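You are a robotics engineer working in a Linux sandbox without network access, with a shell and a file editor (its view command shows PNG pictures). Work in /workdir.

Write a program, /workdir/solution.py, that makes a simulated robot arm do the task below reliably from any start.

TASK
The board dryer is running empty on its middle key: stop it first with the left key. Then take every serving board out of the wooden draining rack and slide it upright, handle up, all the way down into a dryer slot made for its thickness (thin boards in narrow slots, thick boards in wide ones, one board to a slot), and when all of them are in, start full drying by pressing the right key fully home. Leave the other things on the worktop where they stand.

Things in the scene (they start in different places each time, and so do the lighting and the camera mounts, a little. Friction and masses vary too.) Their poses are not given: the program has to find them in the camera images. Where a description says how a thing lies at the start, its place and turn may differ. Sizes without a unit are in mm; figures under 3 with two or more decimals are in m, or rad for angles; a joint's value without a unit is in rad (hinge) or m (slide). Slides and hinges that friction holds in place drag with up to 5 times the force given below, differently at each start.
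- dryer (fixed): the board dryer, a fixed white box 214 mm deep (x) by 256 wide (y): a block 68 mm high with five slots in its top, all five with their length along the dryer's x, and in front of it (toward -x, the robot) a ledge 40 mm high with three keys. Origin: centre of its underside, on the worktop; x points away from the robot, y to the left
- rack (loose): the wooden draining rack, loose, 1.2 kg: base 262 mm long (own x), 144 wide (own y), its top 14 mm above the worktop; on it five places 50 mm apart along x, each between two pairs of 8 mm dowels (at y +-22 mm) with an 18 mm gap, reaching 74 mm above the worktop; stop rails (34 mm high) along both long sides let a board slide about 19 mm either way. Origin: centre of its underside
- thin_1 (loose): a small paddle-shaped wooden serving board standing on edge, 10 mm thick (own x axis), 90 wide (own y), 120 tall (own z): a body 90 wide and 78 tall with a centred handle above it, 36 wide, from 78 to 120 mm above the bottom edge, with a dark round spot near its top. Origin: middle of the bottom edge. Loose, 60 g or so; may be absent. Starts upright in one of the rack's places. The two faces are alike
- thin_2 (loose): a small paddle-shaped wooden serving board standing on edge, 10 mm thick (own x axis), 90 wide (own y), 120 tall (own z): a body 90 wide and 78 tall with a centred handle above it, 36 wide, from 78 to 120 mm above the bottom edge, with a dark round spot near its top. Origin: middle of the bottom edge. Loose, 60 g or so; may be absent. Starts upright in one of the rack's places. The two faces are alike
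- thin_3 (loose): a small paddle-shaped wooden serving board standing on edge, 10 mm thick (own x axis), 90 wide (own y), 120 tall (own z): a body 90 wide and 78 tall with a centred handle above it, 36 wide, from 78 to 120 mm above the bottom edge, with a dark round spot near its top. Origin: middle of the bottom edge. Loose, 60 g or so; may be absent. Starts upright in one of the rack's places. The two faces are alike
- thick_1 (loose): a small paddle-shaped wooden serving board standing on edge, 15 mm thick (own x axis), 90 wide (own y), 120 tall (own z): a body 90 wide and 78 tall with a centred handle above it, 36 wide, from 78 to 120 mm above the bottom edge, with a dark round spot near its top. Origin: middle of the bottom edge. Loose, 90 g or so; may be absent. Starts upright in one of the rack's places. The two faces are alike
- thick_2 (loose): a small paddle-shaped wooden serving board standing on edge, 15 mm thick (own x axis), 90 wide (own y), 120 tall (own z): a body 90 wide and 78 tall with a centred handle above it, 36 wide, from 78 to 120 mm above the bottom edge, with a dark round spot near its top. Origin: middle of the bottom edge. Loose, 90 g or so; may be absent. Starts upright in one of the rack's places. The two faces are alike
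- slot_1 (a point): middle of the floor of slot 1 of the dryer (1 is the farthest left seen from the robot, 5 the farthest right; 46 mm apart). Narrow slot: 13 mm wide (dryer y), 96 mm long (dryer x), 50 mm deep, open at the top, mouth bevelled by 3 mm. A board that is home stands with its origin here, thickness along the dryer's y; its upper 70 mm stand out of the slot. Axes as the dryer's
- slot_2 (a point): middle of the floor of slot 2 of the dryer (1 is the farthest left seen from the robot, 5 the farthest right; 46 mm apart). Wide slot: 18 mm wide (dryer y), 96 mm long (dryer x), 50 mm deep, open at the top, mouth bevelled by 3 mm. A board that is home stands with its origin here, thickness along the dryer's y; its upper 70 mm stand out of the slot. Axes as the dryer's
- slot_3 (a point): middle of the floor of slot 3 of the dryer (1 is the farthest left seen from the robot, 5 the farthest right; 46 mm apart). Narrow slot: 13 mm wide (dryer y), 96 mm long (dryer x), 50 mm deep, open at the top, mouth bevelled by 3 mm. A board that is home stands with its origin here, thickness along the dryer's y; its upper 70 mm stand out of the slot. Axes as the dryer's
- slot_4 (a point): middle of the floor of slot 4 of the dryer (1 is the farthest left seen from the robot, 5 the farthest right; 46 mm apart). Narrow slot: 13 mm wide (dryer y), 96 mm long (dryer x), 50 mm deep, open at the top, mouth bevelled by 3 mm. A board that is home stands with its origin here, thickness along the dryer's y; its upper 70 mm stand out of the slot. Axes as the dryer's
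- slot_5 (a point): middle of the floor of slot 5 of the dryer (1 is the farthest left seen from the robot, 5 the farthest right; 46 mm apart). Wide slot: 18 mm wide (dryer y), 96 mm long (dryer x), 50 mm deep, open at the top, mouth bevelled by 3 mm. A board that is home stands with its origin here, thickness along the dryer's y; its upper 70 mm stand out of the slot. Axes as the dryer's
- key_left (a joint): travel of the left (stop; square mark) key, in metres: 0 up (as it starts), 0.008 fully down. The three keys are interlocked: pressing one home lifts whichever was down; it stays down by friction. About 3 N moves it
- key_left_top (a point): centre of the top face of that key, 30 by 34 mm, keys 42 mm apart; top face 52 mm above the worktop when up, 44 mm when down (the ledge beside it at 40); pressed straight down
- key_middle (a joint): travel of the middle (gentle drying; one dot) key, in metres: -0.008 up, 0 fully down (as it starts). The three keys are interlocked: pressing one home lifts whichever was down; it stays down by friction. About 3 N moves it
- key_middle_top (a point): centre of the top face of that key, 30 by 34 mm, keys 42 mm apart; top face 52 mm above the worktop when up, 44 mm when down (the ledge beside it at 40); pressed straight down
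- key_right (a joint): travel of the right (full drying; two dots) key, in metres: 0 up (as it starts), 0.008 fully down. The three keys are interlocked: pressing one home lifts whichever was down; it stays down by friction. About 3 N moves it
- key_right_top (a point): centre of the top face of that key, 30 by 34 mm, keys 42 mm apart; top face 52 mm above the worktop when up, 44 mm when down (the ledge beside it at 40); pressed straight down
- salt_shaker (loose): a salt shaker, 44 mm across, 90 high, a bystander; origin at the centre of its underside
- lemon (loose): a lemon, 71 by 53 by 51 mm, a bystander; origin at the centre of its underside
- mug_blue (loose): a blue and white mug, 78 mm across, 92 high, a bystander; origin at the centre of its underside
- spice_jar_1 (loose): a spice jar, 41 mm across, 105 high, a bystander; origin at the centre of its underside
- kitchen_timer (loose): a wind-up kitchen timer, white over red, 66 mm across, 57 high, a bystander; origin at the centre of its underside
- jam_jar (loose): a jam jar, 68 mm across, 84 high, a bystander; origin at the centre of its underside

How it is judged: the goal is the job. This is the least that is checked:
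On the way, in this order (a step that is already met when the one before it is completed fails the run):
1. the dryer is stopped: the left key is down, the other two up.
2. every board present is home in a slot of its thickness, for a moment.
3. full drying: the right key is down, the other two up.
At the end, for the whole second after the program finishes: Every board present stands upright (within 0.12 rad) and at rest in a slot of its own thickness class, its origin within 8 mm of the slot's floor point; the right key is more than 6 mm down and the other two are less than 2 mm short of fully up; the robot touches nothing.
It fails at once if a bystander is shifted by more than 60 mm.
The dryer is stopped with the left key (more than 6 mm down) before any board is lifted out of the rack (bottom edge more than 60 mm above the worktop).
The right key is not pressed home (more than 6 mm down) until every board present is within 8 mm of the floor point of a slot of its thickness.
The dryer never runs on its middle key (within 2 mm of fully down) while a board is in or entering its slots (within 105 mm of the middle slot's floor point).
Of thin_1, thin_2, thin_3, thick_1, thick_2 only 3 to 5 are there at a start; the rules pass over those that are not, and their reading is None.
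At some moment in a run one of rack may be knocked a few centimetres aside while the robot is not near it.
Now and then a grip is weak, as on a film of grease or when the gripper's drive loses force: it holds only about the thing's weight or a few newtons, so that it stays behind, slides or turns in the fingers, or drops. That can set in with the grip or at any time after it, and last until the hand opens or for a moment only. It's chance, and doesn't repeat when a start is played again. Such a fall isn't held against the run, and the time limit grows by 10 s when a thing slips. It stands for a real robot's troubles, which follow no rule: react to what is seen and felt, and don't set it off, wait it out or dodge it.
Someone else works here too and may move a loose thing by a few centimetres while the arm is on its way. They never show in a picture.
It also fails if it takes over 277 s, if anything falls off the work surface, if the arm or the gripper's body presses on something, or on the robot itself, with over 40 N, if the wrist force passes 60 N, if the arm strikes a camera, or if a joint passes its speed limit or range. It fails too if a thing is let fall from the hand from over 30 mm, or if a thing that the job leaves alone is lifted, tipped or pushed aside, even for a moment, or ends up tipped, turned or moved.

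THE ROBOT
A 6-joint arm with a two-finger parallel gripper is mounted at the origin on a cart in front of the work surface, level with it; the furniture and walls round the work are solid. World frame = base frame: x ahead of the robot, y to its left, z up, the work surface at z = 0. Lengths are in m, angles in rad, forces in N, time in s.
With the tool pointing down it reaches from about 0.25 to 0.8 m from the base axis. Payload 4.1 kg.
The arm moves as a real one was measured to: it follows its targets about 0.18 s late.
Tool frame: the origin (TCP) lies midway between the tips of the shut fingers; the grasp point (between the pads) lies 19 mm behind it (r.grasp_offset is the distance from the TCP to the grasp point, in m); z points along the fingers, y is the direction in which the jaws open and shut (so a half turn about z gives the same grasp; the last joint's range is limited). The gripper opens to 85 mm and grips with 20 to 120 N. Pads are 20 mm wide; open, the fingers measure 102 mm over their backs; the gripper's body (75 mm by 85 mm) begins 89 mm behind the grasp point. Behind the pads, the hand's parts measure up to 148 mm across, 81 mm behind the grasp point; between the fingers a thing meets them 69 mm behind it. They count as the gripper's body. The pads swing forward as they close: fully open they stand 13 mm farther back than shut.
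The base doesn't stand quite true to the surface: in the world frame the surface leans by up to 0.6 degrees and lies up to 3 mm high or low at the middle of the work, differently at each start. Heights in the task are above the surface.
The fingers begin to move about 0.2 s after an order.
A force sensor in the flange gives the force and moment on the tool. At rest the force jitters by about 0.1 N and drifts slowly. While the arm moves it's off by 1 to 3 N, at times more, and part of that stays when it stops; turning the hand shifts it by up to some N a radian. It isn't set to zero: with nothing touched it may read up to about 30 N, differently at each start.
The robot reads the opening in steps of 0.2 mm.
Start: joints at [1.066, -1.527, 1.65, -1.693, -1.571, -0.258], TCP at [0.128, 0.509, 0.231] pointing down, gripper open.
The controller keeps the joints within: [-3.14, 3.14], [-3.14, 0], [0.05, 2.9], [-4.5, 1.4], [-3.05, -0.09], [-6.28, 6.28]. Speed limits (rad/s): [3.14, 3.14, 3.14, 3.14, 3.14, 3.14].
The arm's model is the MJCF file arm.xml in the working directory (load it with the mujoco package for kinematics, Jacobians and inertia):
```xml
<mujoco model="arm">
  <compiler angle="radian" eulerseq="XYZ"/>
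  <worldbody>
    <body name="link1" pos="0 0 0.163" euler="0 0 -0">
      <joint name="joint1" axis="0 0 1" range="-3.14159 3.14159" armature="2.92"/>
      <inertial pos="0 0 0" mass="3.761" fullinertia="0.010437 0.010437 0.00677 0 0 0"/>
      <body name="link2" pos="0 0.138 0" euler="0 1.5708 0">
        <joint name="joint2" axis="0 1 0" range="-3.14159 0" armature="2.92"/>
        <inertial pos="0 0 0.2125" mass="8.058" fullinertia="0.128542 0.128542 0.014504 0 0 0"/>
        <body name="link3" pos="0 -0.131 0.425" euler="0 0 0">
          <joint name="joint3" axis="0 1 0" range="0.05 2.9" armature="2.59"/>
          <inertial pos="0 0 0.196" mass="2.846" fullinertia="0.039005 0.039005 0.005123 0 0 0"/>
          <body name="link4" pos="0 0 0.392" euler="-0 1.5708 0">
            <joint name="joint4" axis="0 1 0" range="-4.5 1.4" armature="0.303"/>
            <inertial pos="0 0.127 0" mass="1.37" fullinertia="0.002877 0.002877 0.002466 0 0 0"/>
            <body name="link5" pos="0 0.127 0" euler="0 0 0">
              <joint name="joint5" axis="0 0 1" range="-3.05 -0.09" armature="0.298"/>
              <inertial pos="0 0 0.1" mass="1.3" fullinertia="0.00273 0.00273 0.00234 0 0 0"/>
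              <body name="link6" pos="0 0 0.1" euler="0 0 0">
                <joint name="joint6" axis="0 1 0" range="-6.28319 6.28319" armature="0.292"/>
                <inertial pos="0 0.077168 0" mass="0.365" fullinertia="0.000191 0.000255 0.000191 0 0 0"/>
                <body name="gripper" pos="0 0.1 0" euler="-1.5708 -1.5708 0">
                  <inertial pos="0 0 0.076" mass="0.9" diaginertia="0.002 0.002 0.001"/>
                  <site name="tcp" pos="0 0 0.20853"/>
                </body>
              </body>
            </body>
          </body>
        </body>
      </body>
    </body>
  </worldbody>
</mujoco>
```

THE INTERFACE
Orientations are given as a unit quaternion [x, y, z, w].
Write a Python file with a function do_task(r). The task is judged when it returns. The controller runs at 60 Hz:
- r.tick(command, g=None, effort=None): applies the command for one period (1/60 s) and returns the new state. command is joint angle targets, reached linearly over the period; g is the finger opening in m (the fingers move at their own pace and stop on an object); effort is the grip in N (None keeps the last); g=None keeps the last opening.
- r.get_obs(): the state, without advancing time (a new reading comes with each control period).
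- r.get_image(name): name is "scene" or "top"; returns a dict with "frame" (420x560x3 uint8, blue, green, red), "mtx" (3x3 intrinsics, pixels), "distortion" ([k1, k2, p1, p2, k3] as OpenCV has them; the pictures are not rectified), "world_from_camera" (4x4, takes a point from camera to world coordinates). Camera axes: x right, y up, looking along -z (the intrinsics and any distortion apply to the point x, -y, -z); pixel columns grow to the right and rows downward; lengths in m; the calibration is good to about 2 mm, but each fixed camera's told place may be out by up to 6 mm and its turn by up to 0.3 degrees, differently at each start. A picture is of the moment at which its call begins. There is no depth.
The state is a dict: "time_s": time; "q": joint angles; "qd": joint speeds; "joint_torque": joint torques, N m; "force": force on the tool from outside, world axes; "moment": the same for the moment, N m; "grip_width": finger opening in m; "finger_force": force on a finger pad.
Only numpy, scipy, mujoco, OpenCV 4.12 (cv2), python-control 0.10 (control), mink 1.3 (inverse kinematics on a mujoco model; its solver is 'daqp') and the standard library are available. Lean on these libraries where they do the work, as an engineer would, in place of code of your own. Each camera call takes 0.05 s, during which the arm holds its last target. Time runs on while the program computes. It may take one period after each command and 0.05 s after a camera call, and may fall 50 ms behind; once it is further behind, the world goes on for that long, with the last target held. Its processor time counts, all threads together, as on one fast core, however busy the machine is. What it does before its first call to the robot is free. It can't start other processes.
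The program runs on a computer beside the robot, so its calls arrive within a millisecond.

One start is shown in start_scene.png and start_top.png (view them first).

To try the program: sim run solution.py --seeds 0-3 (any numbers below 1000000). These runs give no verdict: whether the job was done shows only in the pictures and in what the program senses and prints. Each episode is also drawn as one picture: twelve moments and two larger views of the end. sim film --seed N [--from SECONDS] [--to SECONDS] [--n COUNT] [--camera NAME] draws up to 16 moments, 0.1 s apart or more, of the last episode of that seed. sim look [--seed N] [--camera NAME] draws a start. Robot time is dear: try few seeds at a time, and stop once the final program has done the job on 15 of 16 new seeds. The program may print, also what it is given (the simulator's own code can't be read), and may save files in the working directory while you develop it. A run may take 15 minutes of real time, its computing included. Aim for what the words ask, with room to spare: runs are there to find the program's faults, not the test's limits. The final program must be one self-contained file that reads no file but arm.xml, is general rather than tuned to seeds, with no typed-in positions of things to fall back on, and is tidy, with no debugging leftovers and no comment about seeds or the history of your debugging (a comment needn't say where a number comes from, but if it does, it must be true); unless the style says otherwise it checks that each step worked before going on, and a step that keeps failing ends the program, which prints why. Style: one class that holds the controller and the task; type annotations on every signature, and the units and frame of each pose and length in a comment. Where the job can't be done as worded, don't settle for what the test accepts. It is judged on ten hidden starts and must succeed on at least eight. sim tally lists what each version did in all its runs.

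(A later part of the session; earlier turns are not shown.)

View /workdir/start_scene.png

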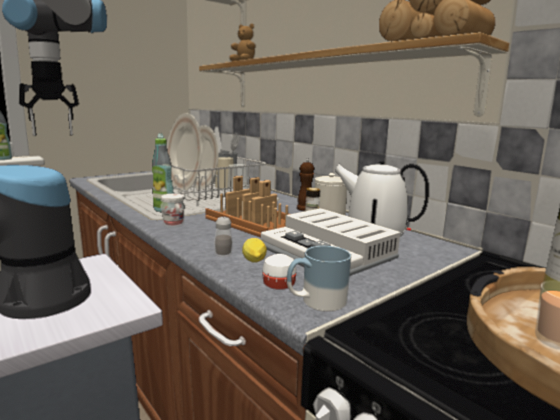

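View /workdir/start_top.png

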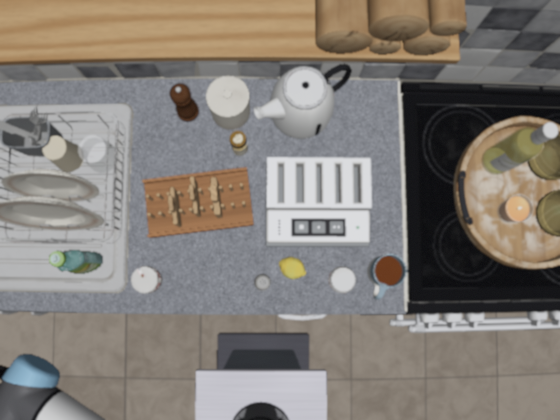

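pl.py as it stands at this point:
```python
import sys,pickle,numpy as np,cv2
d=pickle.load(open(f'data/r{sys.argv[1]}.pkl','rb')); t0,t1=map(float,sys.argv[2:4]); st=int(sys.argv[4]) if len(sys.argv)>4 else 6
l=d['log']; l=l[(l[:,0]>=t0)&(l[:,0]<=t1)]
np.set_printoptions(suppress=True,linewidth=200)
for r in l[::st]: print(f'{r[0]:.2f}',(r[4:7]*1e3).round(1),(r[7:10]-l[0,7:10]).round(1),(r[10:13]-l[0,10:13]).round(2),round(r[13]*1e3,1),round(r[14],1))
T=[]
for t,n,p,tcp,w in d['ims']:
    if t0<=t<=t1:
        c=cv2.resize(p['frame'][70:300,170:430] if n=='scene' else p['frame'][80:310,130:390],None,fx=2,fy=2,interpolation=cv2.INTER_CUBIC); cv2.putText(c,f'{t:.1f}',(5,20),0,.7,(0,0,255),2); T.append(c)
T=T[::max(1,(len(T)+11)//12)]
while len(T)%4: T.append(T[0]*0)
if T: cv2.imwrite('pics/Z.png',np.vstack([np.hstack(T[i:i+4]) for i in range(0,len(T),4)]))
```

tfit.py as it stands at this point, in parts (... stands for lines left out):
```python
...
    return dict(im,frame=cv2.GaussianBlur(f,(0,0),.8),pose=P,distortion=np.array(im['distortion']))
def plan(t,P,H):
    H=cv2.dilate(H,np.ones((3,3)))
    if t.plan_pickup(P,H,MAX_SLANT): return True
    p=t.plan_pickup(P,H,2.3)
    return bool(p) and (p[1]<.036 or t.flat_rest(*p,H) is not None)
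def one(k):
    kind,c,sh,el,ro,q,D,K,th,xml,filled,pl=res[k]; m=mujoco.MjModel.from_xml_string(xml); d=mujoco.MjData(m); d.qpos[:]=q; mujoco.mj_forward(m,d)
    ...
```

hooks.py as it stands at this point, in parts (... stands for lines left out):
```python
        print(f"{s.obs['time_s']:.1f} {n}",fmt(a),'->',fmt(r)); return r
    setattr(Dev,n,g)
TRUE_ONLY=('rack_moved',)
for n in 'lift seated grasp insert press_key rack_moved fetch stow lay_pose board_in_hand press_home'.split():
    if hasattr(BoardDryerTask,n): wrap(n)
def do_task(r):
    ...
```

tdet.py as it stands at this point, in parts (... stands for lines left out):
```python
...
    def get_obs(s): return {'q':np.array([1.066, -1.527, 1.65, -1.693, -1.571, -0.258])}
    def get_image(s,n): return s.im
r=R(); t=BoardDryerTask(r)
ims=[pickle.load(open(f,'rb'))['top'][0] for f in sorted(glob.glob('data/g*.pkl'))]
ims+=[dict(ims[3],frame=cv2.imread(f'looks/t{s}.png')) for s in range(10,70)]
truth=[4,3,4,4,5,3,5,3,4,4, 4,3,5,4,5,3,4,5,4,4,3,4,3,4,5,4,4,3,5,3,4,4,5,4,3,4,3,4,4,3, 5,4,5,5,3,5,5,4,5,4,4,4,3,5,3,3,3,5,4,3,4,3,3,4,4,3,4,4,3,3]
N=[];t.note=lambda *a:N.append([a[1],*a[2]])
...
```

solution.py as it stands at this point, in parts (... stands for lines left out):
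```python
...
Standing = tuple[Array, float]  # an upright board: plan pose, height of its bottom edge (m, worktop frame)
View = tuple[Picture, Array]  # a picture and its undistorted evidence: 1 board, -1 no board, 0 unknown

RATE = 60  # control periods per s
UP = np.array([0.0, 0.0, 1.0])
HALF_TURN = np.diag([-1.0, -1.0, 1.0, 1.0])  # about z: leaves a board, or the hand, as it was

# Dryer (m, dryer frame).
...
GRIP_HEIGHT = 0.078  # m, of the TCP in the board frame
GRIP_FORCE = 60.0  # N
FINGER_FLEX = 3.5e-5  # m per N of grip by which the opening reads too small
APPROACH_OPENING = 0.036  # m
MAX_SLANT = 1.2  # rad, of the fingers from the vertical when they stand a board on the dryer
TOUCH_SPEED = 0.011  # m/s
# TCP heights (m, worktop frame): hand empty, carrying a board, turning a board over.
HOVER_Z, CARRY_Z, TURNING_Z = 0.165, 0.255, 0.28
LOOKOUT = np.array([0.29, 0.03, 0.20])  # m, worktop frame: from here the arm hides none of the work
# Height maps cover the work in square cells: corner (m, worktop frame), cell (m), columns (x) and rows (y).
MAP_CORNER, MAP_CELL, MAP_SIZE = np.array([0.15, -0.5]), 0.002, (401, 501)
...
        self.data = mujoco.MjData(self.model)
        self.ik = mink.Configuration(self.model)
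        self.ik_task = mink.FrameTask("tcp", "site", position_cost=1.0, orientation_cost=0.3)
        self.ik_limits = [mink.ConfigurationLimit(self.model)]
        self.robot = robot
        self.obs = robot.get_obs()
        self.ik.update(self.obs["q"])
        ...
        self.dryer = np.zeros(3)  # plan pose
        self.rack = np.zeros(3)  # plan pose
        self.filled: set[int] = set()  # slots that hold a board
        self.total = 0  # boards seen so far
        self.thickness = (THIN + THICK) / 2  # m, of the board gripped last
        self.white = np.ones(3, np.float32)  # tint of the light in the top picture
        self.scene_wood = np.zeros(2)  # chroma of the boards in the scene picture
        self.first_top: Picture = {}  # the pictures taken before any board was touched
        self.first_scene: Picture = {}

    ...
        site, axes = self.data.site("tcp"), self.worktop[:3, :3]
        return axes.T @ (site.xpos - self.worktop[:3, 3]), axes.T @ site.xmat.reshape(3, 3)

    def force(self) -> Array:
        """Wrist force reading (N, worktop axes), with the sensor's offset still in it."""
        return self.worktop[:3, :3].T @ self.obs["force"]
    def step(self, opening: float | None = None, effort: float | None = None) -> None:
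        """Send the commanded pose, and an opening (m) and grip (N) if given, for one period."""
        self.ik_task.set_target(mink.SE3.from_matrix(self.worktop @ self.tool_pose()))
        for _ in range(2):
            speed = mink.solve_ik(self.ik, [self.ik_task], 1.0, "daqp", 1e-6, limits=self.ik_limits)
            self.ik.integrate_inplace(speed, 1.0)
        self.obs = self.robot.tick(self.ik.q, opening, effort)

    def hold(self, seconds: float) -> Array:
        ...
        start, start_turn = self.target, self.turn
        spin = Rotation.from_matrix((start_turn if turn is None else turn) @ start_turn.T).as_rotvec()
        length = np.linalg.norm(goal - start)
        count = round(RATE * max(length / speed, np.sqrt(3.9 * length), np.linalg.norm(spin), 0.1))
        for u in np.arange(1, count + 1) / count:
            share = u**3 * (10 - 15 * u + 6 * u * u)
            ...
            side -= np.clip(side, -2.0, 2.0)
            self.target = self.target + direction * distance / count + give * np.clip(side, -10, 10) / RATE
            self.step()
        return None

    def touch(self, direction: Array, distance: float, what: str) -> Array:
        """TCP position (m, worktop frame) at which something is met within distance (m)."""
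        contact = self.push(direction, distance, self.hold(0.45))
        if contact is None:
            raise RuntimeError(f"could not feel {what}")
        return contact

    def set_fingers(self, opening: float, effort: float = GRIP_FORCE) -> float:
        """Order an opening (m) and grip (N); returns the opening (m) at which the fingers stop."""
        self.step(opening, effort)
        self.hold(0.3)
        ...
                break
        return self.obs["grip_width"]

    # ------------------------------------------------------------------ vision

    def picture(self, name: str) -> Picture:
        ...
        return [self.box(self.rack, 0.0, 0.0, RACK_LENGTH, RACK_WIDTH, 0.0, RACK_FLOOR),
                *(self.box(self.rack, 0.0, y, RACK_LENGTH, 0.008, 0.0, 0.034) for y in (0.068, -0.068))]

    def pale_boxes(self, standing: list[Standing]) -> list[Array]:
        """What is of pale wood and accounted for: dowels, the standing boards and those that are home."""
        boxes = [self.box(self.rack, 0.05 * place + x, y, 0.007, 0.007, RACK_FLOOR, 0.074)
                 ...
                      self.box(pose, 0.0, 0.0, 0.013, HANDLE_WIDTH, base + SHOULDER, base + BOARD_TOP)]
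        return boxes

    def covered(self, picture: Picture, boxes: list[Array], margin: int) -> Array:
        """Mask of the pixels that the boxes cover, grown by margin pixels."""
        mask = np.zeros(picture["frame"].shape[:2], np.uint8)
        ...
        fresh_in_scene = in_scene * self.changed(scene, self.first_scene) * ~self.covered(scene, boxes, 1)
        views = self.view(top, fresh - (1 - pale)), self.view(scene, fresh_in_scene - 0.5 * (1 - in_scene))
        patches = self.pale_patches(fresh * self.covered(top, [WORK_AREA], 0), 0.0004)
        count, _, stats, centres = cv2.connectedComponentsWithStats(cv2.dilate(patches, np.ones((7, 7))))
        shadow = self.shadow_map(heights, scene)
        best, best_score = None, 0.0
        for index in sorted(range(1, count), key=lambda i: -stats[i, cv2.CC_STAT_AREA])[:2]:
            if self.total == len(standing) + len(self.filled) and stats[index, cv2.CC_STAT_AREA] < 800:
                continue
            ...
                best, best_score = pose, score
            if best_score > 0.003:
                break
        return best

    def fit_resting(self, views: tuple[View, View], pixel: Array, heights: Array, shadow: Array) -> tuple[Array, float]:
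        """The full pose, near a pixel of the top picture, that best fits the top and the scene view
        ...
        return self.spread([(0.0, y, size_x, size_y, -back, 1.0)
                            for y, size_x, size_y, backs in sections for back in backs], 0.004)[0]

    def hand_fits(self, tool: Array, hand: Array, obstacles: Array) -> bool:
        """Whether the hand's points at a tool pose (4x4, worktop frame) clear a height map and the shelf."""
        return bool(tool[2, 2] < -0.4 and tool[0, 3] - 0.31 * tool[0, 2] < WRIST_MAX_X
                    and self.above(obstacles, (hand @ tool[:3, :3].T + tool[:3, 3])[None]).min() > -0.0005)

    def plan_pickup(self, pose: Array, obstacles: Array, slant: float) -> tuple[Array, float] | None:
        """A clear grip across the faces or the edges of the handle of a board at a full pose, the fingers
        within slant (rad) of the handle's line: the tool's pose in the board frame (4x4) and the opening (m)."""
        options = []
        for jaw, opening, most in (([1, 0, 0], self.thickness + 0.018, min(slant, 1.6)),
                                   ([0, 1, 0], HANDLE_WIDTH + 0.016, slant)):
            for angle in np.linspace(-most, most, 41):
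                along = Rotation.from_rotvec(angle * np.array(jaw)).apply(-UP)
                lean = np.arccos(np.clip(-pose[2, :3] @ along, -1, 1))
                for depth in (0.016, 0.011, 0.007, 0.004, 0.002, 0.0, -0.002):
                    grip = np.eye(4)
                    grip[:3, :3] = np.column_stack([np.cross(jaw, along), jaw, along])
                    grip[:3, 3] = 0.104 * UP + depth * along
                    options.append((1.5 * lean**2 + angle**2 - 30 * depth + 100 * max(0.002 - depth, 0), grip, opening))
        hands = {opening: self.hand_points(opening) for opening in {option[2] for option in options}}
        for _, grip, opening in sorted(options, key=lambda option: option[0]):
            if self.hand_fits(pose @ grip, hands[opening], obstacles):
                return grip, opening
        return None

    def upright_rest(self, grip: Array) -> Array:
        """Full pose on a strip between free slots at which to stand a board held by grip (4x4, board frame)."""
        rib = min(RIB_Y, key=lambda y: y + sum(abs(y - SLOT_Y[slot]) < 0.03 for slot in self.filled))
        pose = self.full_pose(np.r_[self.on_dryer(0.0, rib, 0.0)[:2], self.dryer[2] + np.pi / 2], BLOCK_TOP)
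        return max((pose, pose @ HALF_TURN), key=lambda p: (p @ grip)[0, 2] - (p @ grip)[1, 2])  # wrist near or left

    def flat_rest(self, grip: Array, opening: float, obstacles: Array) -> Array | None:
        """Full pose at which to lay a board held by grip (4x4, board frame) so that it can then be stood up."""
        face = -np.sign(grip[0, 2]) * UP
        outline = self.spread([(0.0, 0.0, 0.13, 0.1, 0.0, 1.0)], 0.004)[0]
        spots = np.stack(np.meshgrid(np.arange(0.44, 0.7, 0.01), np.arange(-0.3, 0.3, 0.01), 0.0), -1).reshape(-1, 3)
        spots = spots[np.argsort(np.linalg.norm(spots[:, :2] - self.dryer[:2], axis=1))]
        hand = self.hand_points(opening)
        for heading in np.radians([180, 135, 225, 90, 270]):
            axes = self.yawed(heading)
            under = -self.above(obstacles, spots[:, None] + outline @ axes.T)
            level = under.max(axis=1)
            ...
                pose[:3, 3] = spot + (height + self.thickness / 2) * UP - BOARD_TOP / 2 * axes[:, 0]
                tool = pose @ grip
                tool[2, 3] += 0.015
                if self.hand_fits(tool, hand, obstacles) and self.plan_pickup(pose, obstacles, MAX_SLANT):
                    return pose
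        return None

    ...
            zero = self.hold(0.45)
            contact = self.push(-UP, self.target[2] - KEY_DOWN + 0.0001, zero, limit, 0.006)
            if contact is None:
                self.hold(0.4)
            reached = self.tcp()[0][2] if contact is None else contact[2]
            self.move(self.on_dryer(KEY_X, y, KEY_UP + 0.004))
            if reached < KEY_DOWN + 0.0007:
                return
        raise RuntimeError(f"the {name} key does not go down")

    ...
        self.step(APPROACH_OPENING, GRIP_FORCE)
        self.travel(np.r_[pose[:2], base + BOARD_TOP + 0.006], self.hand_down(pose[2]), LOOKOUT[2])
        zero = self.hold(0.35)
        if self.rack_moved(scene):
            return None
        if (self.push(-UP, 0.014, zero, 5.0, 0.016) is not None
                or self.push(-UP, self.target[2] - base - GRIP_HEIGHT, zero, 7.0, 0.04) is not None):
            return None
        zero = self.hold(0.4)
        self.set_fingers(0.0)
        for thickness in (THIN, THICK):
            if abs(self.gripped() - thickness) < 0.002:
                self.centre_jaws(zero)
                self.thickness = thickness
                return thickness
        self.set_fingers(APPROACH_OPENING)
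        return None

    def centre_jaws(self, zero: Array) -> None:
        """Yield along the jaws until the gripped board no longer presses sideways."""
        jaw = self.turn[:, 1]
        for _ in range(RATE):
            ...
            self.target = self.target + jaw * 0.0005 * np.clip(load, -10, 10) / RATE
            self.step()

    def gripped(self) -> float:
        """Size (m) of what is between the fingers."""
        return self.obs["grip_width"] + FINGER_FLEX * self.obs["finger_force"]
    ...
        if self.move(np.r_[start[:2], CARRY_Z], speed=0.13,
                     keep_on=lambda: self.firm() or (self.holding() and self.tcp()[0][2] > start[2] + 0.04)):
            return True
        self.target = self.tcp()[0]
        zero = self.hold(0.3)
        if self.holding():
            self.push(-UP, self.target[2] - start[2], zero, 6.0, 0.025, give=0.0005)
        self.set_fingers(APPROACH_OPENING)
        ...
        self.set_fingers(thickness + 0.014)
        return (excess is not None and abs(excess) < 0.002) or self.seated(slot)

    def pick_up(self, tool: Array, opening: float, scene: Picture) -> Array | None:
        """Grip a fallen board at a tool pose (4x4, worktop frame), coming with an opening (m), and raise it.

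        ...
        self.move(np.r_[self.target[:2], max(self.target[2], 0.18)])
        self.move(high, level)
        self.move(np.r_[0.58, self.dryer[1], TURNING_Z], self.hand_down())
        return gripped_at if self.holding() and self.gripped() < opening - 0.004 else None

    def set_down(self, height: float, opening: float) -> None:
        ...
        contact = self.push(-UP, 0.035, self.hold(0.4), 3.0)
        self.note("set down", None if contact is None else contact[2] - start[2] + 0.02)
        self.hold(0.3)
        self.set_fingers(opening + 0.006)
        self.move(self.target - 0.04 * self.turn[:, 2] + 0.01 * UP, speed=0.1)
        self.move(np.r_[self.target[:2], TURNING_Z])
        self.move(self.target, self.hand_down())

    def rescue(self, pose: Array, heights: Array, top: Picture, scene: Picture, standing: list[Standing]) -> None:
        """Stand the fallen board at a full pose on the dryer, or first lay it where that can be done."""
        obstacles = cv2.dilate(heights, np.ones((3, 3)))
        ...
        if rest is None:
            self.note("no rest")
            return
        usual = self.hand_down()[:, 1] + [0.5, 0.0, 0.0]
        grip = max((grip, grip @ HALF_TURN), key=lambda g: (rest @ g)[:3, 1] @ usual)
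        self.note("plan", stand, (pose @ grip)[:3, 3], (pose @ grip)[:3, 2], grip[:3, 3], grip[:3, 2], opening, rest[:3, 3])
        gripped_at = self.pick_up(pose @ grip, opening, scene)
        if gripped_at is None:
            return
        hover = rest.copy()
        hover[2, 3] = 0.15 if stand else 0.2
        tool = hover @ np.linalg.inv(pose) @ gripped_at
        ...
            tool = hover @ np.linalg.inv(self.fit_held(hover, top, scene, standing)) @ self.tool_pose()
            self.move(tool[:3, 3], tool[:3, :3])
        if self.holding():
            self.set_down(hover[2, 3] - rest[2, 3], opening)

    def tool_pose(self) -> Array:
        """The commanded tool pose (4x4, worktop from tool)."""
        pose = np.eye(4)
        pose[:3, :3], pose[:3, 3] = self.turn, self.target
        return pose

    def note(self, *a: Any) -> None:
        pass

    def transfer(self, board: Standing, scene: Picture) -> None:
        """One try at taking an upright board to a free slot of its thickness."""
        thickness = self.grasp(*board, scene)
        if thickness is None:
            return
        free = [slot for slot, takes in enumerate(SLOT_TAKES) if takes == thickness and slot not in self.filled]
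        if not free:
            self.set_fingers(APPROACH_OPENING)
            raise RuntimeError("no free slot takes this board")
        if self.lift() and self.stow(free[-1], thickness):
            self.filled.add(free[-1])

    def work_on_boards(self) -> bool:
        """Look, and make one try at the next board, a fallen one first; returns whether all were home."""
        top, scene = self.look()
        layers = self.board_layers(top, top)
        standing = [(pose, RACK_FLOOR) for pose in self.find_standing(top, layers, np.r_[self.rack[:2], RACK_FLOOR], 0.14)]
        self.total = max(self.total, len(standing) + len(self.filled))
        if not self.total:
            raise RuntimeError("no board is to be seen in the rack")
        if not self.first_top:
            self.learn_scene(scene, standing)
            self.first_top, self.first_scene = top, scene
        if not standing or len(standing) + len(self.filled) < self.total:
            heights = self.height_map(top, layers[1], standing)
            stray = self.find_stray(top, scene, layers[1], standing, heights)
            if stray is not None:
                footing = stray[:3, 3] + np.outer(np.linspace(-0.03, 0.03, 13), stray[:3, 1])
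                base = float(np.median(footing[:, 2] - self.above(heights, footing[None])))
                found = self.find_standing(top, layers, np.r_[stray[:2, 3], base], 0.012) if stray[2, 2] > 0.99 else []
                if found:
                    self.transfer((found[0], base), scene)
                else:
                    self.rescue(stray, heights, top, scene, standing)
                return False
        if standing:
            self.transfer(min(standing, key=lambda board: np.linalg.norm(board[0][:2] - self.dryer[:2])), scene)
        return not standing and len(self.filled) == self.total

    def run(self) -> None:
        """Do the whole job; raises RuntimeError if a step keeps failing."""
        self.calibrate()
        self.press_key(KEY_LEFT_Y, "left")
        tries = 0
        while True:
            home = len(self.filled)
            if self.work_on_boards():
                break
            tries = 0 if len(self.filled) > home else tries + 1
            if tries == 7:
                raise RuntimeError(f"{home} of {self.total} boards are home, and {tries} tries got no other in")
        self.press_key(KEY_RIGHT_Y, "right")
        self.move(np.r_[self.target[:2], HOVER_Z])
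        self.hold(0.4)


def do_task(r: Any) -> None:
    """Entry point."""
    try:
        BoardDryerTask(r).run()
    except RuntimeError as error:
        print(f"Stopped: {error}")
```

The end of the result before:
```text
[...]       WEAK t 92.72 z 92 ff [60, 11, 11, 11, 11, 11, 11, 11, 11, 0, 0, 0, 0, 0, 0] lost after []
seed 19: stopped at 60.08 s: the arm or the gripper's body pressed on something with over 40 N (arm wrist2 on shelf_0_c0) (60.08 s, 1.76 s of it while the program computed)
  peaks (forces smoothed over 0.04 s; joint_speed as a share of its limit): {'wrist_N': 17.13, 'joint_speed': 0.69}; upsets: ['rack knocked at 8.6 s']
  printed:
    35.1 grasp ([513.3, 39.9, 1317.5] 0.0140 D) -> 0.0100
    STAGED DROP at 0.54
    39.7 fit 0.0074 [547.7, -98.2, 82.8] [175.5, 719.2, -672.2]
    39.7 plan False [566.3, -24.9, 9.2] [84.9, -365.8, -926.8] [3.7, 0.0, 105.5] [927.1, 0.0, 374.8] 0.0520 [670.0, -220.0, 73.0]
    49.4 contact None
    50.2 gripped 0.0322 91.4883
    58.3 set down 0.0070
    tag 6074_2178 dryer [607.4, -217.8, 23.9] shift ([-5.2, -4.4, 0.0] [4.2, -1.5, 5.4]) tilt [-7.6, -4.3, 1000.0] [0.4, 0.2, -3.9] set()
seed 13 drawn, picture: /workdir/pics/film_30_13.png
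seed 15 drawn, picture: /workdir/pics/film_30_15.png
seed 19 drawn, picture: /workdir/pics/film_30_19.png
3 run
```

```bash
cd /workdir; python pl.py 6280_1401 39 40 100000; cp pics/Z.png pics/Z1.png; python pl.py 6074_2178 39 60 100000; cp pics/Z.png pics/Z2.png;  python pl.py 6186_1448 42 43.2 100000; cp pics/Z.png pics/Z3.png; python pl.py 6186_1448 104 108 100000; python -c "
import cv2,numpy as np
cv2.imwrite('pics/Z.png',np.vstack([cv2.imread(f'pics/Z{k}.png')[:460] for k in (1,2,3,'')]))"; sim film --seed 19 --from 46 --to 60 --n 12
```

View /workdir/pics/Z.png

View /workdir/pics/part_3_19.png

```text
39.01 [463.7  54.8 225. ] [0. 0. 0.] [0. 0. 0.] 29.9 0.0
39.01 [455.5 -66.1 228.3] [0. 0. 0.] [0. 0. 0.] 29.9 0.0
42.00 [ 583.5 -111.7  238.7] [0. 0. 0.] [0. 0. 0.] 29.9 0.0
104.01 [471.1  -1.9 246.1] [0. 0. 0.] [0. 0. 0.] 29.9 0.0
picture: /workdir/pics/part_3_19.png
```

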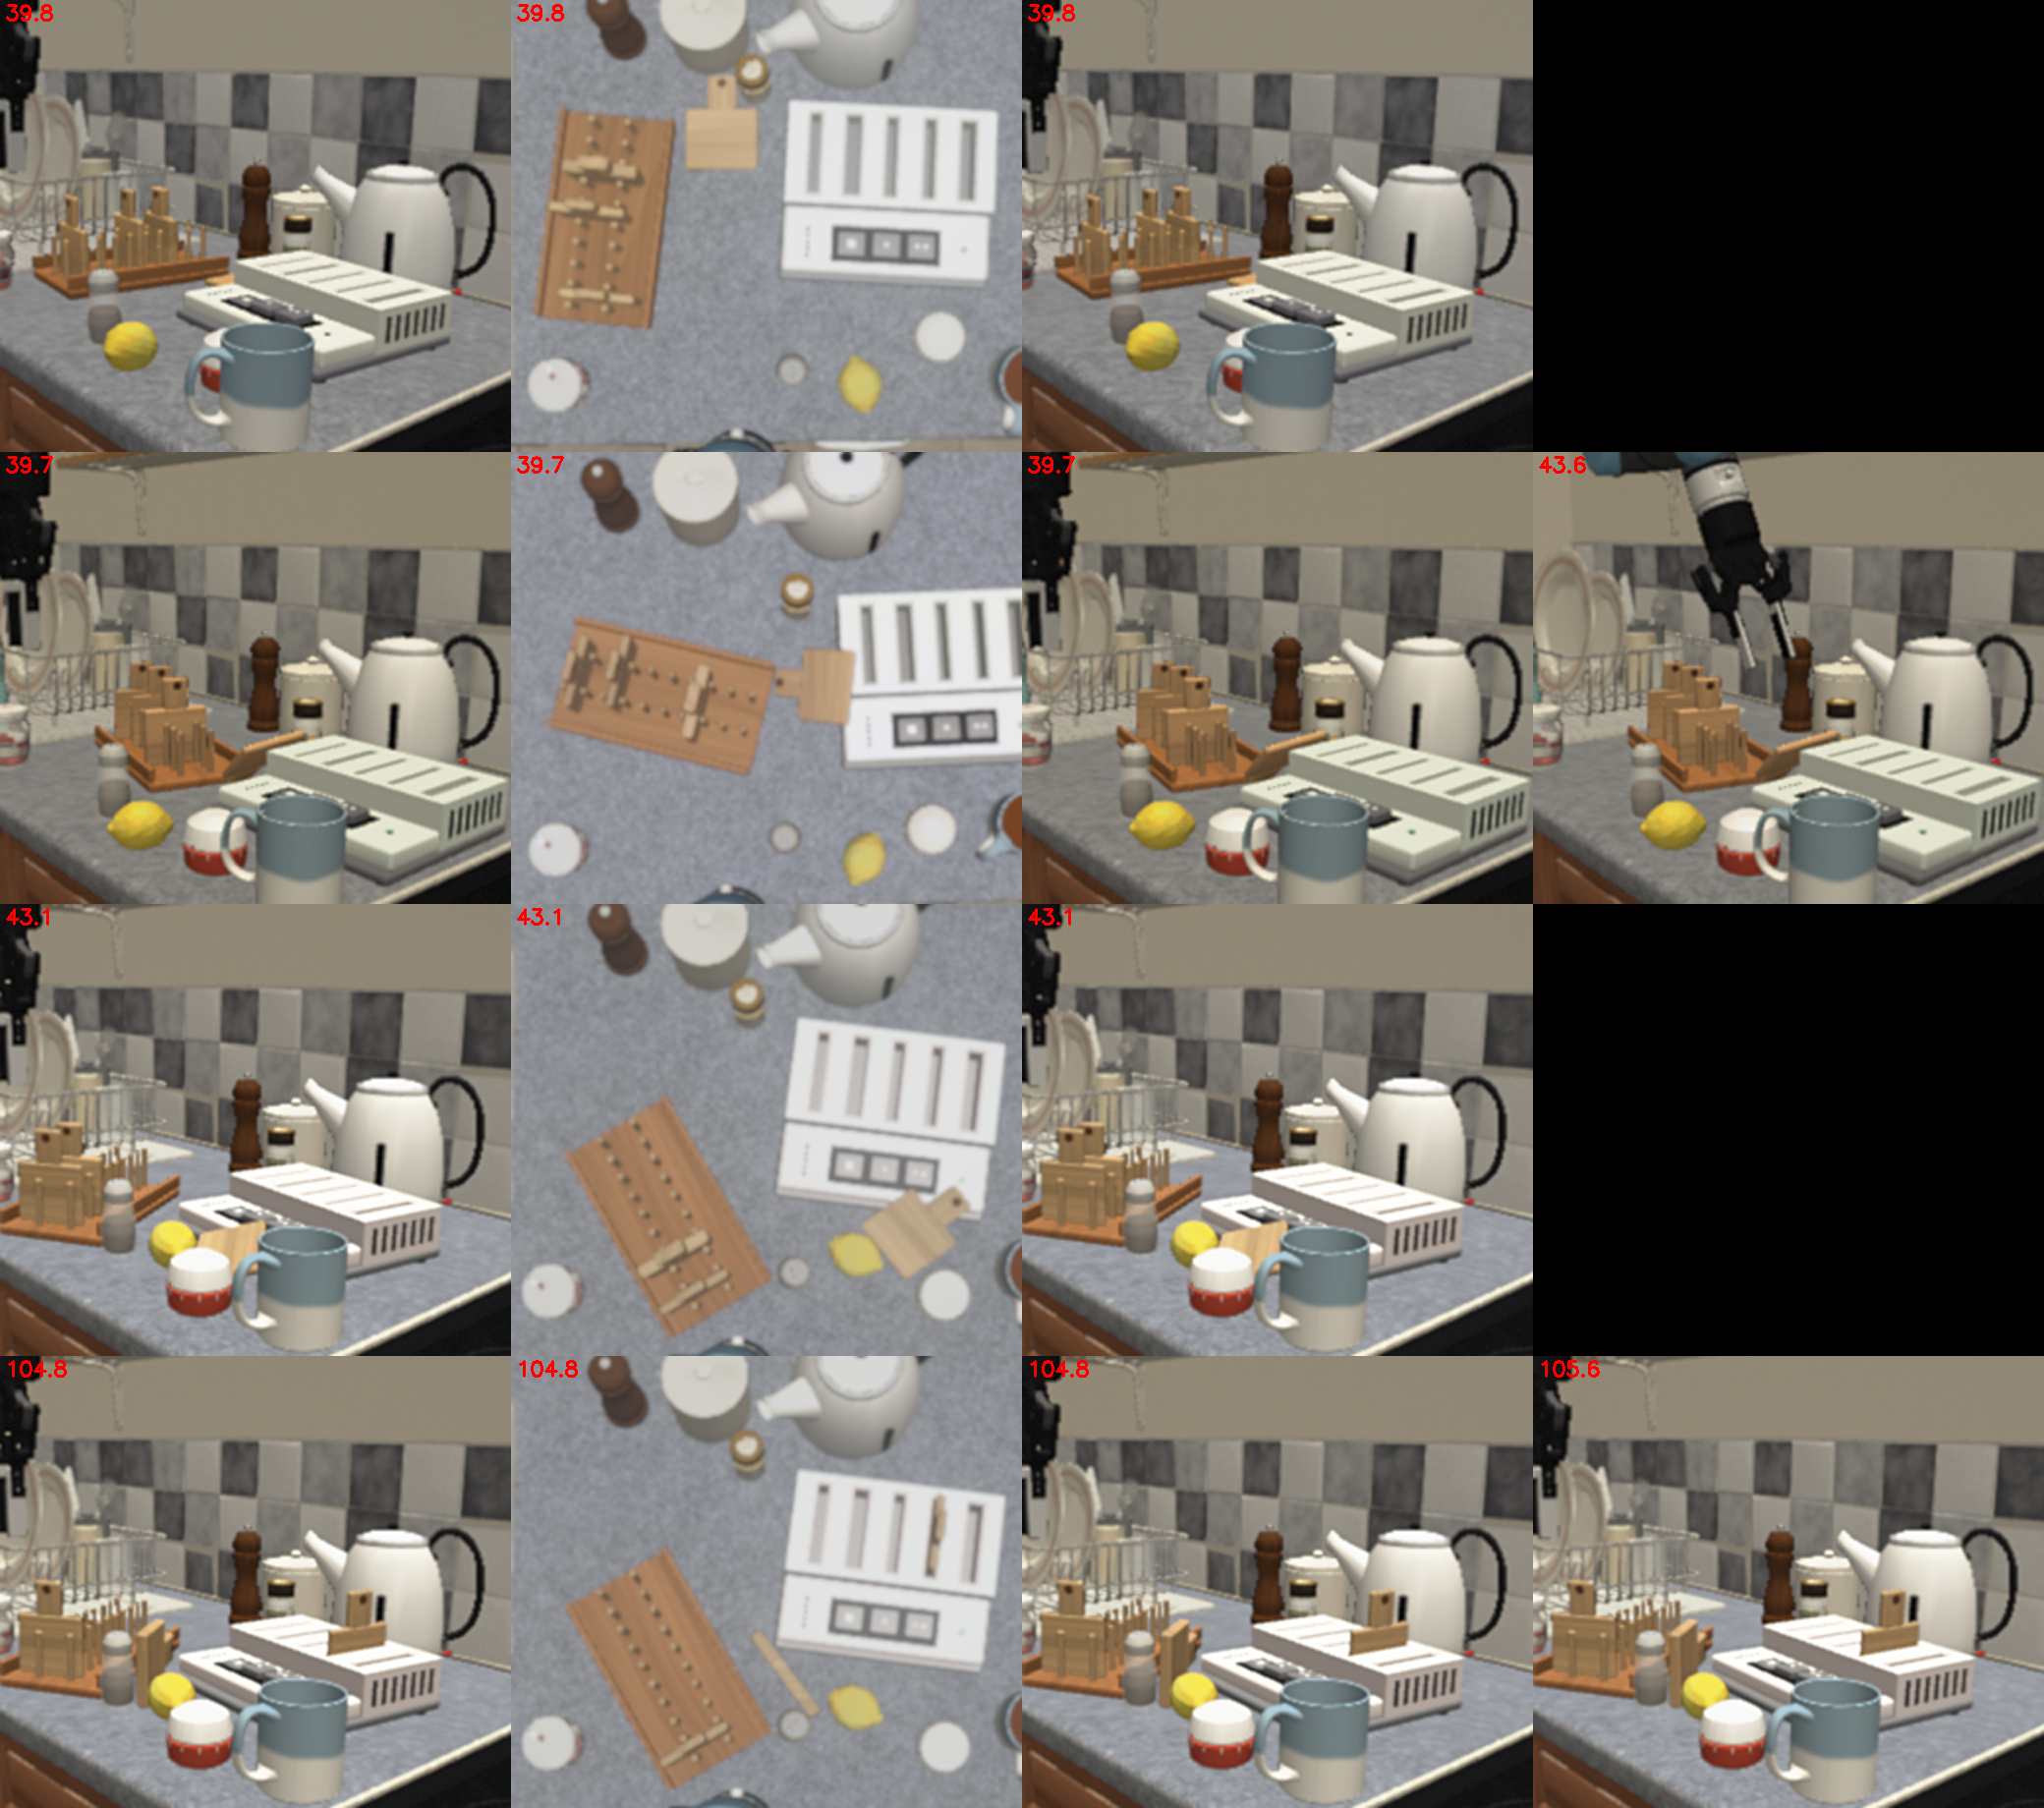

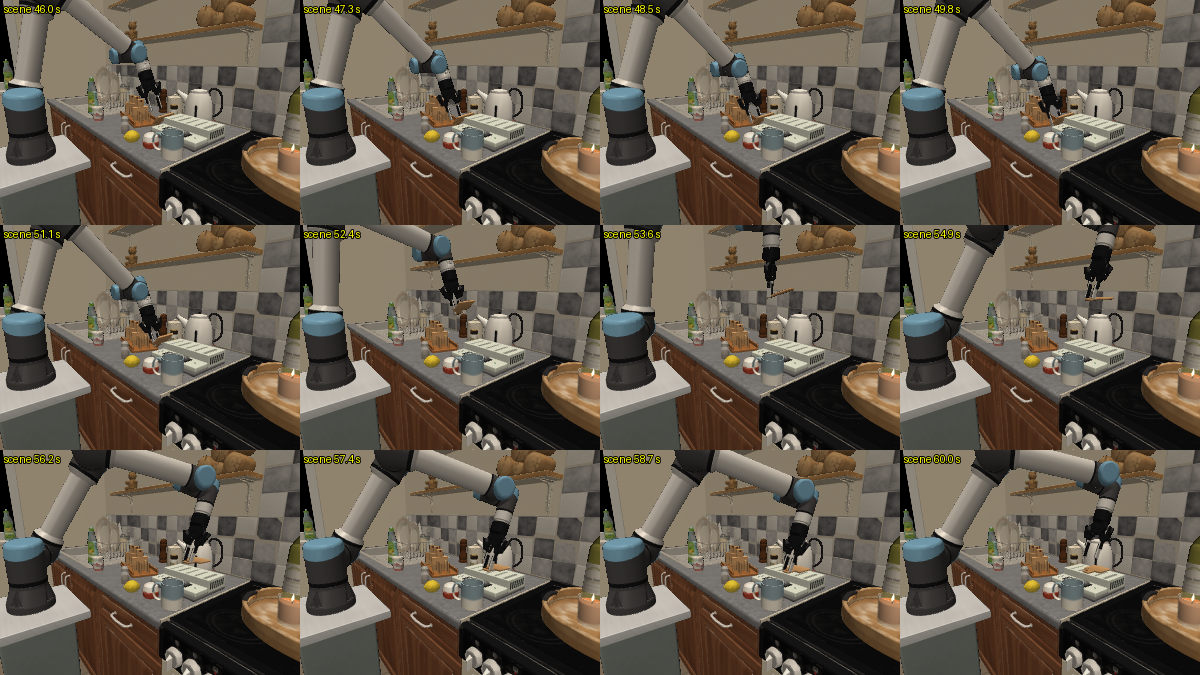

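```bash
cd /workdir; python - <<'E'
import re
s=open('solution.py').read()
def rep(a,b):
    global s
    assert s.count(a)==1,(s.count(a),a)
    s=s.replace(a,b)
def between(a,b,new):
    global s
    i=s.index(a); j=s.index(b,i); s=s[:i]+new+s[j:]
# controller: speed guard, gentler spin
rep('''        for _ in range(2):
            speed = mink.solve_ik(self.ik, [self.ik_task], 1.0, "daqp", 1e-6, limits=self.ik_limits)
            self.ik.integrate_inplace(speed, 1.0)
''','''        for _ in range(2):
            speed = mink.solve_ik(self.ik, [self.ik_task], 0.5 / RATE, "daqp", 1e-6, limits=self.ik_limits)
            self.ik.integrate_inplace(speed, 0.5 / RATE)
''')
rep('''        self.ik_limits = [mink.ConfigurationLimit(self.model)]
''','''        self.ik_limits = [mink.ConfigurationLimit(self.model),
                          mink.VelocityLimit(self.model, {f"joint{i}": JOINT_SPEED for i in range(1, 7)})]
''')
rep('''RATE = 60  # control periods per s
''','''RATE = 60  # control periods per s
JOINT_SPEED = 2.7  # rad/s, the most that is ever commanded
''')
rep("np.linalg.norm(spin), 0.1))","1.15 * np.linalg.norm(spin), 0.1))")
rep("LOOKOUT = np.array([0.29, 0.03, 0.20])","LOOKOUT = np.array([0.29, 0.03, 0.21])")
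between("    def tool_pose(","    def note(","")
rep('''    def force(self)''','''    def tool_pose(self) -> Array:
        """The commanded tool pose (4x4, worktop from tool)."""
        pose = np.eye(4)
        pose[:3, :3], pose[:3, 3] = self.turn, self.target
        return pose

    def force(self)''')
between("    def set_fingers(","    # ------------------------------------------------------------------ vision",'''    def set_fingers(self, opening: float, effort: float = GRIP_FORCE) -> None:
        """Order an opening (m) and grip (N), and wait until the fingers have stopped."""
        self.step(opening, effort)
        self.hold(0.3)
        for _ in range(15):
            before = self.obs["grip_width"]
            self.hold(0.1)
            if abs(self.obs["grip_width"] - before) < 0.0003:
                return

    def gripped(self) -> float:
        """Size (m) of what is between the fingers."""
        return self.obs["grip_width"] + FINGER_FLEX * self.obs["finger_force"]

    def holding(self) -> bool:
        """Whether a board still keeps the fingers apart."""
        return self.gripped() > THIN / 2

    def firm(self) -> bool:
        """Whether a board is held with a fair share of the ordered force."""
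        return self.holding() and self.obs["finger_force"] > GRIP_FORCE / 4

''')
i=s.rindex("    def gripped("); j=s.index("    def lift("); s=s[:i]+s[j:]
# planner
between("    def hand_fits(","    def upright_rest(",'''    def hand_fits(self, tool: Array, hand: Array, obstacles: Array) -> bool:
        """Whether the hand's points at a tool pose (4x4, worktop frame) clear a height map and the shelf."""
        wrist_x = tool[0, 3] - np.array([0.2, 0.42]) * tool[0, 2]  # m: flange, and the wrist's far end when drawn back
        return bool(tool[2, 2] < -0.4 and wrist_x.max() < WRIST_MAX_X
                    and self.above(obstacles, (hand @ tool[:3, :3].T + tool[:3, 3])[None]).min() > -0.0005)

    def plan_pickup(self, pose: Array, obstacles: Array, to_stand: bool) -> tuple[Array, float] | None:
        """A clear grip on a board at a full pose: the tool's pose in the board frame (4x4) and the opening (m).

        If to_stand, only grips with which the board can be stood on the dryer are considered.
        """
        across_x, across_y, across_z = np.eye(3)
        handle = 0.104 * UP
        # Jaw axis, grasp point (m) and usual approach in the board frame, span gripped (m), widest swing (rad).
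        if to_stand:
            kinds = [(across_x, handle, -UP, self.thickness, 1.6), (across_y, handle, -UP, HANDLE_WIDTH, MAX_SLANT)]
        else:
            face = -np.sign(pose[2, 0]) * across_x
            kinds = [(across_y, handle, face, HANDLE_WIDTH, 0.75)]
            kinds += [(across_z, np.array([0.0, y, SHOULDER / 2]), face, SHOULDER, 0.3) for y in (0.034, -0.034)]
        options = []
        for jaw, point, usual, span, swing in kinds:
            opening = min(span + 0.016, MAX_OPENING)
            set_back = PAD_SWING * (span / MAX_OPENING)**2.3  # m, of the fingertips behind the TCP
            hand = self.hand_points(opening) - set_back * UP
            for angle in np.linspace(-swing, swing, 41):
                along = Rotation.from_rotvec(angle * jaw).apply(usual)
                lean = np.arccos(np.clip(-pose[2, :3] @ along, -1, 1))
                for depth in (0.016, 0.011, 0.007, 0.004, 0.002, 0.0, -0.002):
                    grip = np.eye(4)
                    grip[:3, :3] = np.column_stack([np.cross(jaw, along), jaw, along])
                    grip[:3, 3] = point + (depth + set_back) * along
                    cost = 1.5 * lean**2 + angle**2 - 30 * depth + 100 * max(0.002 - depth, 0) + (span == SHOULDER)
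                    options.append((cost, grip, opening, hand))
        for _, grip, opening, hand in sorted(options, key=lambda option: option[0]):
            if self.hand_fits(pose @ grip, hand, obstacles):
                return grip, opening
        return None

''')
rep("self.plan_pickup(pose, obstacles, MAX_SLANT):\n                    return pose","self.plan_pickup(pose, obstacles, True):\n                    return pose")
rep('''APPROACH_OPENING = 0.036  # m
''','''APPROACH_OPENING, MAX_OPENING = 0.036, 0.085  # m
PAD_SWING = 0.013  # m along tool z by which the open pads stand back
''')
between("        for index in sorted(range(1, count)","        return best\n",'''        news = np.bincount(labels[self.changed(top, self.first_top)], minlength=count)
        for index in sorted(range(1, count), key=lambda i: -news[i])[:2]:
            if news[index] > 40 and best_score < 0.003:
                pose, score = self.fit_resting(views, centres[index], heights, shadow)
                self.note("fit", score, pose[:3, 3], pose[:3, 2])
                if score > best_score:
                    best, best_score = pose, score
''')
rep("count, _, stats, centres = cv2.connectedComponentsWithStats(cv2.dilate","count, labels, _, centres = cv2.connectedComponentsWithStats(cv2.dilate")
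rep("best, best_score = None, 0.0\n","best, best_score = None, 0.0007  # m^2\n")
# task
rep('''            return None
        zero = self.hold(0.4)
        self.set_fingers(0.0)
        for thickness in (THIN, THICK):
            if abs(self.gripped() - thickness) < 0.002:
                self.centre_jaws(zero)
                self.thickness = thickness
                return thickness
        self.set_fingers(APPROACH_OPENING)
        return None
''','''XX''')
between("        if self.rack_moved(scene):\n            return None","XX",'''        if self.rack_moved(scene):
            print("The rack was moved; looking again.")
            return None
        if (self.push(-UP, 0.014, zero, 5.0, 0.016) is None
                and self.push(-UP, self.target[2] - base - GRIP_HEIGHT, zero, 7.0, 0.04) is None):
            zero = self.hold(0.4)
            self.set_fingers(0.0)
            for thickness in (THIN, THICK):
                if abs(self.gripped() - thickness) < 0.002:
                    self.centre_jaws(zero)
                    self.thickness = thickness
                    return thickness
            self.set_fingers(APPROACH_OPENING)
        print("No handle where one was seen; looking again.")
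        self.doubted = pose
        return None
''')
rep("XX","")
rep('''        self.thickness = (THIN + THICK) / 2''','''        self.doubted: Array | None = None  # plan pose at which the last grasp found no handle
        self.thickness = (THIN + THICK) / 2''')
rep("self.total = 0  # boards seen so far","self.total = 0  # boards seen at the start")
rep('''        self.target = self.tcp()[0]
        zero = self.hold(0.3)
''','''        print("The grip gave way while lifting.")
        self.target = self.tcp()[0]
        zero = self.hold(0.3)
''')
between("    def stow(","    def pick_up(",'''    def carry(self, spot: Array, base: float) -> float | None:
        """Carry the lifted board over a spot (m, worktop frame) of the dryer and lower it; returns as lower does."""
        if not self.move(np.r_[spot[:2], CARRY_Z], self.hand_down(), keep_on=self.holding):
            return None
        self.hold(0.1)
        # From here a board that has slid down to the fingertips still clears the dryer.
        self.move(np.r_[spot[:2], BLOCK_TOP + BOARD_TOP + 0.004])
        return self.lower(base)

    def stow(self, slot: int) -> bool:
        """Take the lifted board to the floor of a slot and let go; returns whether it is home."""
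        spot = self.slot_pose(slot)
        excess = self.carry(spot, SLOT_FLOOR)
        if excess is not None and excess > BOARD_TOP - GRIP_HEIGHT + 0.002:
            print("The board missed the slot's mouth; standing it on the dryer to grip it afresh.")
            self.move(np.r_[self.target[:2], CARRY_Z])
            self.carry(self.upright_rest(np.eye(4))[:3, 3], BLOCK_TOP)
            self.set_fingers(APPROACH_OPENING)
            return False
        self.set_fingers(self.thickness + 0.014)
        if excess is not None and abs(excess) < 0.002:
            return True
        print("The board slipped in the fingers on its way.")
        return np.linalg.norm(self.target[:2] - spot[:2]) < 0.01 and self.seated(slot)

''')
between("    def rescue(","        usual = self.hand_down()",'''    def rescue(self, pose: Array, heights: Array, top: Picture, scene: Picture, standing: list[Standing]) -> bool:
        """Stand the board at a full pose on the dryer, or first lay it where that can be done.

        Returns False if no way is found to try it.
        """
        obstacles = cv2.dilate(heights, np.ones((3, 3)))
        plan = self.plan_pickup(pose, obstacles, True)
        stand = plan is not None
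        plan = plan or self.plan_pickup(pose, obstacles, False)
        rest = plan and (self.upright_rest(plan[0]) if stand else self.flat_rest(*plan, obstacles))
        if rest is None:
            print("A board lies where the hand cannot get at it.")
            return False
        print("Standing a board on the dryer." if stand else "Laying a board where it can be stood up.")
        grip, opening = plan
''')
rep('''        if gripped_at is None:
            return
''','''        if gripped_at is None:
            return True
''')
rep('''            self.set_down(hover[2, 3] - rest[2, 3], opening)
''','''            self.set_down(hover[2, 3] - rest[2, 3], opening)
        return True
''')
rep("self.set_fingers(opening + 0.006)","self.set_fingers(min(opening + 0.006, MAX_OPENING))")
rep("self.gripped() < opening - 0.004 else None","self.obs[\"finger_force\"] > 0 else None")
between("    def transfer(","    def run(",'''    def transfer(self, board: Standing, scene: Picture) -> None:
        """One try at taking an upright board to a free slot of its thickness."""
        thickness = self.grasp(*board, scene)
        if thickness is None:
            return
        free = [slot for slot, takes in enumerate(SLOT_TAKES) if takes == thickness and slot not in self.filled]
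        if not free:
            self.set_fingers(APPROACH_OPENING)
            raise RuntimeError("no free slot takes this board")
        if self.lift() and self.stow(free[-1]):
            self.filled.add(free[-1])

    def take_stock(self, top: Picture, scene: Picture, layers: tuple[Array, Array]) -> list[Standing]:
        """The boards that stand in the rack, and at the first look also beside it; checks those that are home."""
        def in_rack(pose: Array) -> bool:
            """Whether a plan pose lies on the rack's base."""
            return bool(np.all(abs(self.yawed(self.rack[2]).T @ (pose - self.rack))[:2] < [RACK_LENGTH / 2, RACK_WIDTH / 2]))

        standing = [(pose, RACK_FLOOR) for pose in self.find_standing(top, layers, np.r_[self.rack[:2], RACK_FLOOR], 0.14)
                    if in_rack(pose)]
        if not self.total:
            standing += [(pose, 0.0) for pose in self.find_standing(top, layers, np.r_[self.rack[:2], 0.0], 0.24)
                         if not in_rack(pose)]
            if not standing:
                raise RuntimeError("no board is to be seen")
            self.total = len(standing)
            self.learn_scene(scene, standing)
            self.first_top, self.first_scene = (
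                dict(p, frame=p["frame"] * ~self.covered(p, self.board_boxes(standing), 1)[..., None]) for p in (top, scene))
        handle = self.spread([(0.0, 0.0, 0.02, 0.03, SLOT_FLOOR + BOARD_TOP, 1.0)], 0.002)[0]
        self.filled = {slot for slot in self.filled
                       if self.sample(top, layers[1], self.place(self.slot_pose(slot), handle)).mean() > 0.15}
        doubted, self.doubted = self.doubted, None
        return [board for board in standing if doubted is None or np.linalg.norm((board[0] - doubted)[:2]) > 0.008]

    def work_on_boards(self) -> bool:
        """Look, and make one try at the next board, a fallen one first; returns whether all were home."""
        top, scene = self.look()
        layers = self.board_layers(top, top)
        standing = self.take_stock(top, scene, layers)
        board = min(standing, key=lambda b: np.linalg.norm(b[0][:2] - self.dryer[:2]), default=None)
        if board is None or len(standing) + len(self.filled) < self.total:
            heights = self.height_map(top, layers[1], standing)
            stray = self.find_stray(top, scene, layers[1], standing, heights)
            if stray is not None:
                footing = stray[:3, 3] + np.outer(np.linspace(-0.03, 0.03, 13), stray[:3, 1])
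                base = float(np.median(footing[:, 2] - self.above(heights, footing[None])))
                upright = stray[2, 2] > 0.99 and abs(stray[2, 3] - base) < 0.006
                found = self.find_standing(top, layers, np.r_[stray[:2, 3], base], 0.012) if upright else []
                if found:
                    board = (found[0], base)
                elif self.rescue(stray, heights, top, scene, standing):
                    return False
        if board is None:
            return len(self.filled) >= self.total
        if board[0][0] < WRIST_MAX_X:
            self.transfer(board, scene)
        else:  # too near the shelf for an upright hand
            others = [other for other in standing if other is not board]
            self.rescue(self.full_pose(*board), self.height_map(top, layers[1], others), top, scene, others)
        return False

''')
between("    def pale_boxes(","    def covered(",'''    def board_boxes(self, standing: list[Standing]) -> list[Array]:
        """Bodies and handles of upright boards, as far as they stand out of a slot."""
        return [box for pose, base in standing for box in (
            self.box(pose, 0.0, 0.0, 0.013, BOARD_WIDTH, BLOCK_TOP if base == SLOT_FLOOR else base, base + SHOULDER),
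            self.box(pose, 0.0, 0.0, 0.013, HANDLE_WIDTH, base + SHOULDER, base + BOARD_TOP))]

    def pale_boxes(self, standing: list[Standing]) -> list[Array]:
        """What is of pale wood and accounted for: dowels, the standing boards and those that are home."""
        dowels = [self.box(self.rack, 0.05 * place + x, y, 0.007, 0.007, RACK_FLOOR, 0.074)
                  for place in range(-2, 3) for x in (0.013, -0.013) for y in (0.022, -0.022)]
        return dowels + self.board_boxes(standing + [(self.slot_pose(slot), SLOT_FLOOR) for slot in self.filled])

''')
rep("# the pictures taken before any board was touched","# the first look's pictures, with the boards blanked out")
rep('''        self.hold(0.4)


def do_task''','''        self.hold(0.4)
        print(f"Done: {len(self.filled)} boards are home and the right key is down.")


def do_task''')
open('solution.py','w').write(s)
s=open('tfit.py').read()
s=s.replace("H,MAX_SLANT)","H,True)").replace("H,2.3)","H,False)").replace("(p[1]<.036 or t.flat_rest(*p,H) is not None)","t.flat_rest(*p,H) is not None")
open('tfit.py','w').write(s)
s=open('stage.py').read().replace("slot,t)","slot)"); open('stage.py','w').write(s)
s=open('hooks.py').read().replace("stow lay_pose","lower lay_pose"); open('hooks.py','w').write(s)
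E
cat > tdet.py <<'E'
import pickle,glob,time,cv2,numpy as np
from solution import *
class R:
    def get_obs(s): return {'q':np.array([1.066, -1.527, 1.65, -1.693, -1.571, -0.258])}
    def get_image(s,n): return s.im
r=R()
ims=[pickle.load(open(f,'rb'))['top'][0] for f in sorted(glob.glob('data/g*.pkl'))]
ims+=[dict(ims[3],frame=cv2.imread(f'looks/t{s}.png')) for s in range(10,70)]
truth=[4,3,4,4,5,3,5,3,4,4, 4,3,5,4,5,3,4,5,4,4,3,4,3,4,5,4,4,3,5,3,4,4,5,4,3,4,3,4,4,3, 5,4,5,5,3,5,5,4,5,4,4,4,3,5,3,3,3,5,4,3,4,3,3,4,4,3,4,4,3,3]
bad=0;X=[]
for k,im in enumerate(ims):
    t=BoardDryerTask(r); t.learn_scene=lambda *a:None; r.im=im; p=t.picture('top'); t.dryer=t.find_dryer(p)
    ribs = np.array([t.on_dryer(x, y, BLOCK_TOP) for x in (-0.03, 0.0, 0.03) for y in RIB_Y]); w=np.array([np.median(t.sample(p,c,ribs)) for c in cv2.split(p['frame'])]); t.white=np.float32(w/w.mean())
    p=t.picture('top'); t.rack=t.find_rack(p); bs=t.take_stock(p,p,t.board_layers(p,p)); X.append(max(b[0][0] for b in bs))
    if len(bs)!=truth[k]: bad+=1; print(k,bs)
print('bad',bad,np.sort(X)[-8:])
E
python tdet.py; OMP_NUM_THREADS=1 OPENBLAS_NUM_THREADS=1 python tfit.py 200 | cut -c1-220 | (head -14; tail -1)
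```

```text
bad 0 [0.66228787 0.66503601 0.66552705 0.66637392 0.67027251 0.6733873
 0.67345611 0.6939419 ]
('flat', 'd') 32 good 32 plan 32 planGT 32 med [1.1 0.3] bad [] noplan []
('upright', 'd') 31 good 31 plan 31 planGT 31 med [1.1 1.3] bad [] noplan []
('steep', 'do') 20 good 16 plan 20 planGT 20 med [2.7 1.1] bad [(2, 60, 8, 5), (124, 0, 8, 83), (145, 62, 6, 3), (167, 62, 9, 5)] noplan []
('upright', 'r') 19 good 18 plan 19 planGT 19 med [1.9 1.2] bad [(70, 90, 5, 3)] noplan []
('steep', 'dt') 14 good 14 plan 14 planGT 14 med [1.2 0.8] bad [] noplan []
('flat', 't') 14 good 14 plan 14 planGT 14 med [1.3 0.5] bad [] noplan []
('slope<40', 'rt') 11 good 11 plan 10 planGT 10 med [2.4 2.3] bad [] noplan [(62, 16)]
('upright', 't') 9 good 9 plan 9 planGT 9 med [0.8 0.6] bad [] noplan []
('slope<40', 'do') 7 good 6 plan 7 planGT 7 med [1.8 1. ] bad [(176, 38, 7, 4)] noplan []
('edge', 't') 5 good 5 plan 5 planGT 5 med [0.9 0.9] bad [] noplan []
('slope<40', 'dl') 4 good 4 plan 4 planGT 4 med [1.9 1. ] bad [] noplan []
('slope<40', 'lt') 4 good 4 plan 4 planGT 4 med [2.2 1.4] bad [] noplan []
('slope<40', 'dt') 4 good 4 plan 4 planGT 4 med [1.  0.8] bad [] noplan []
('flat', 'do') 3 good 3 plan 3 planGT 3 med [0.8 0.9] bad [] noplan []
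```

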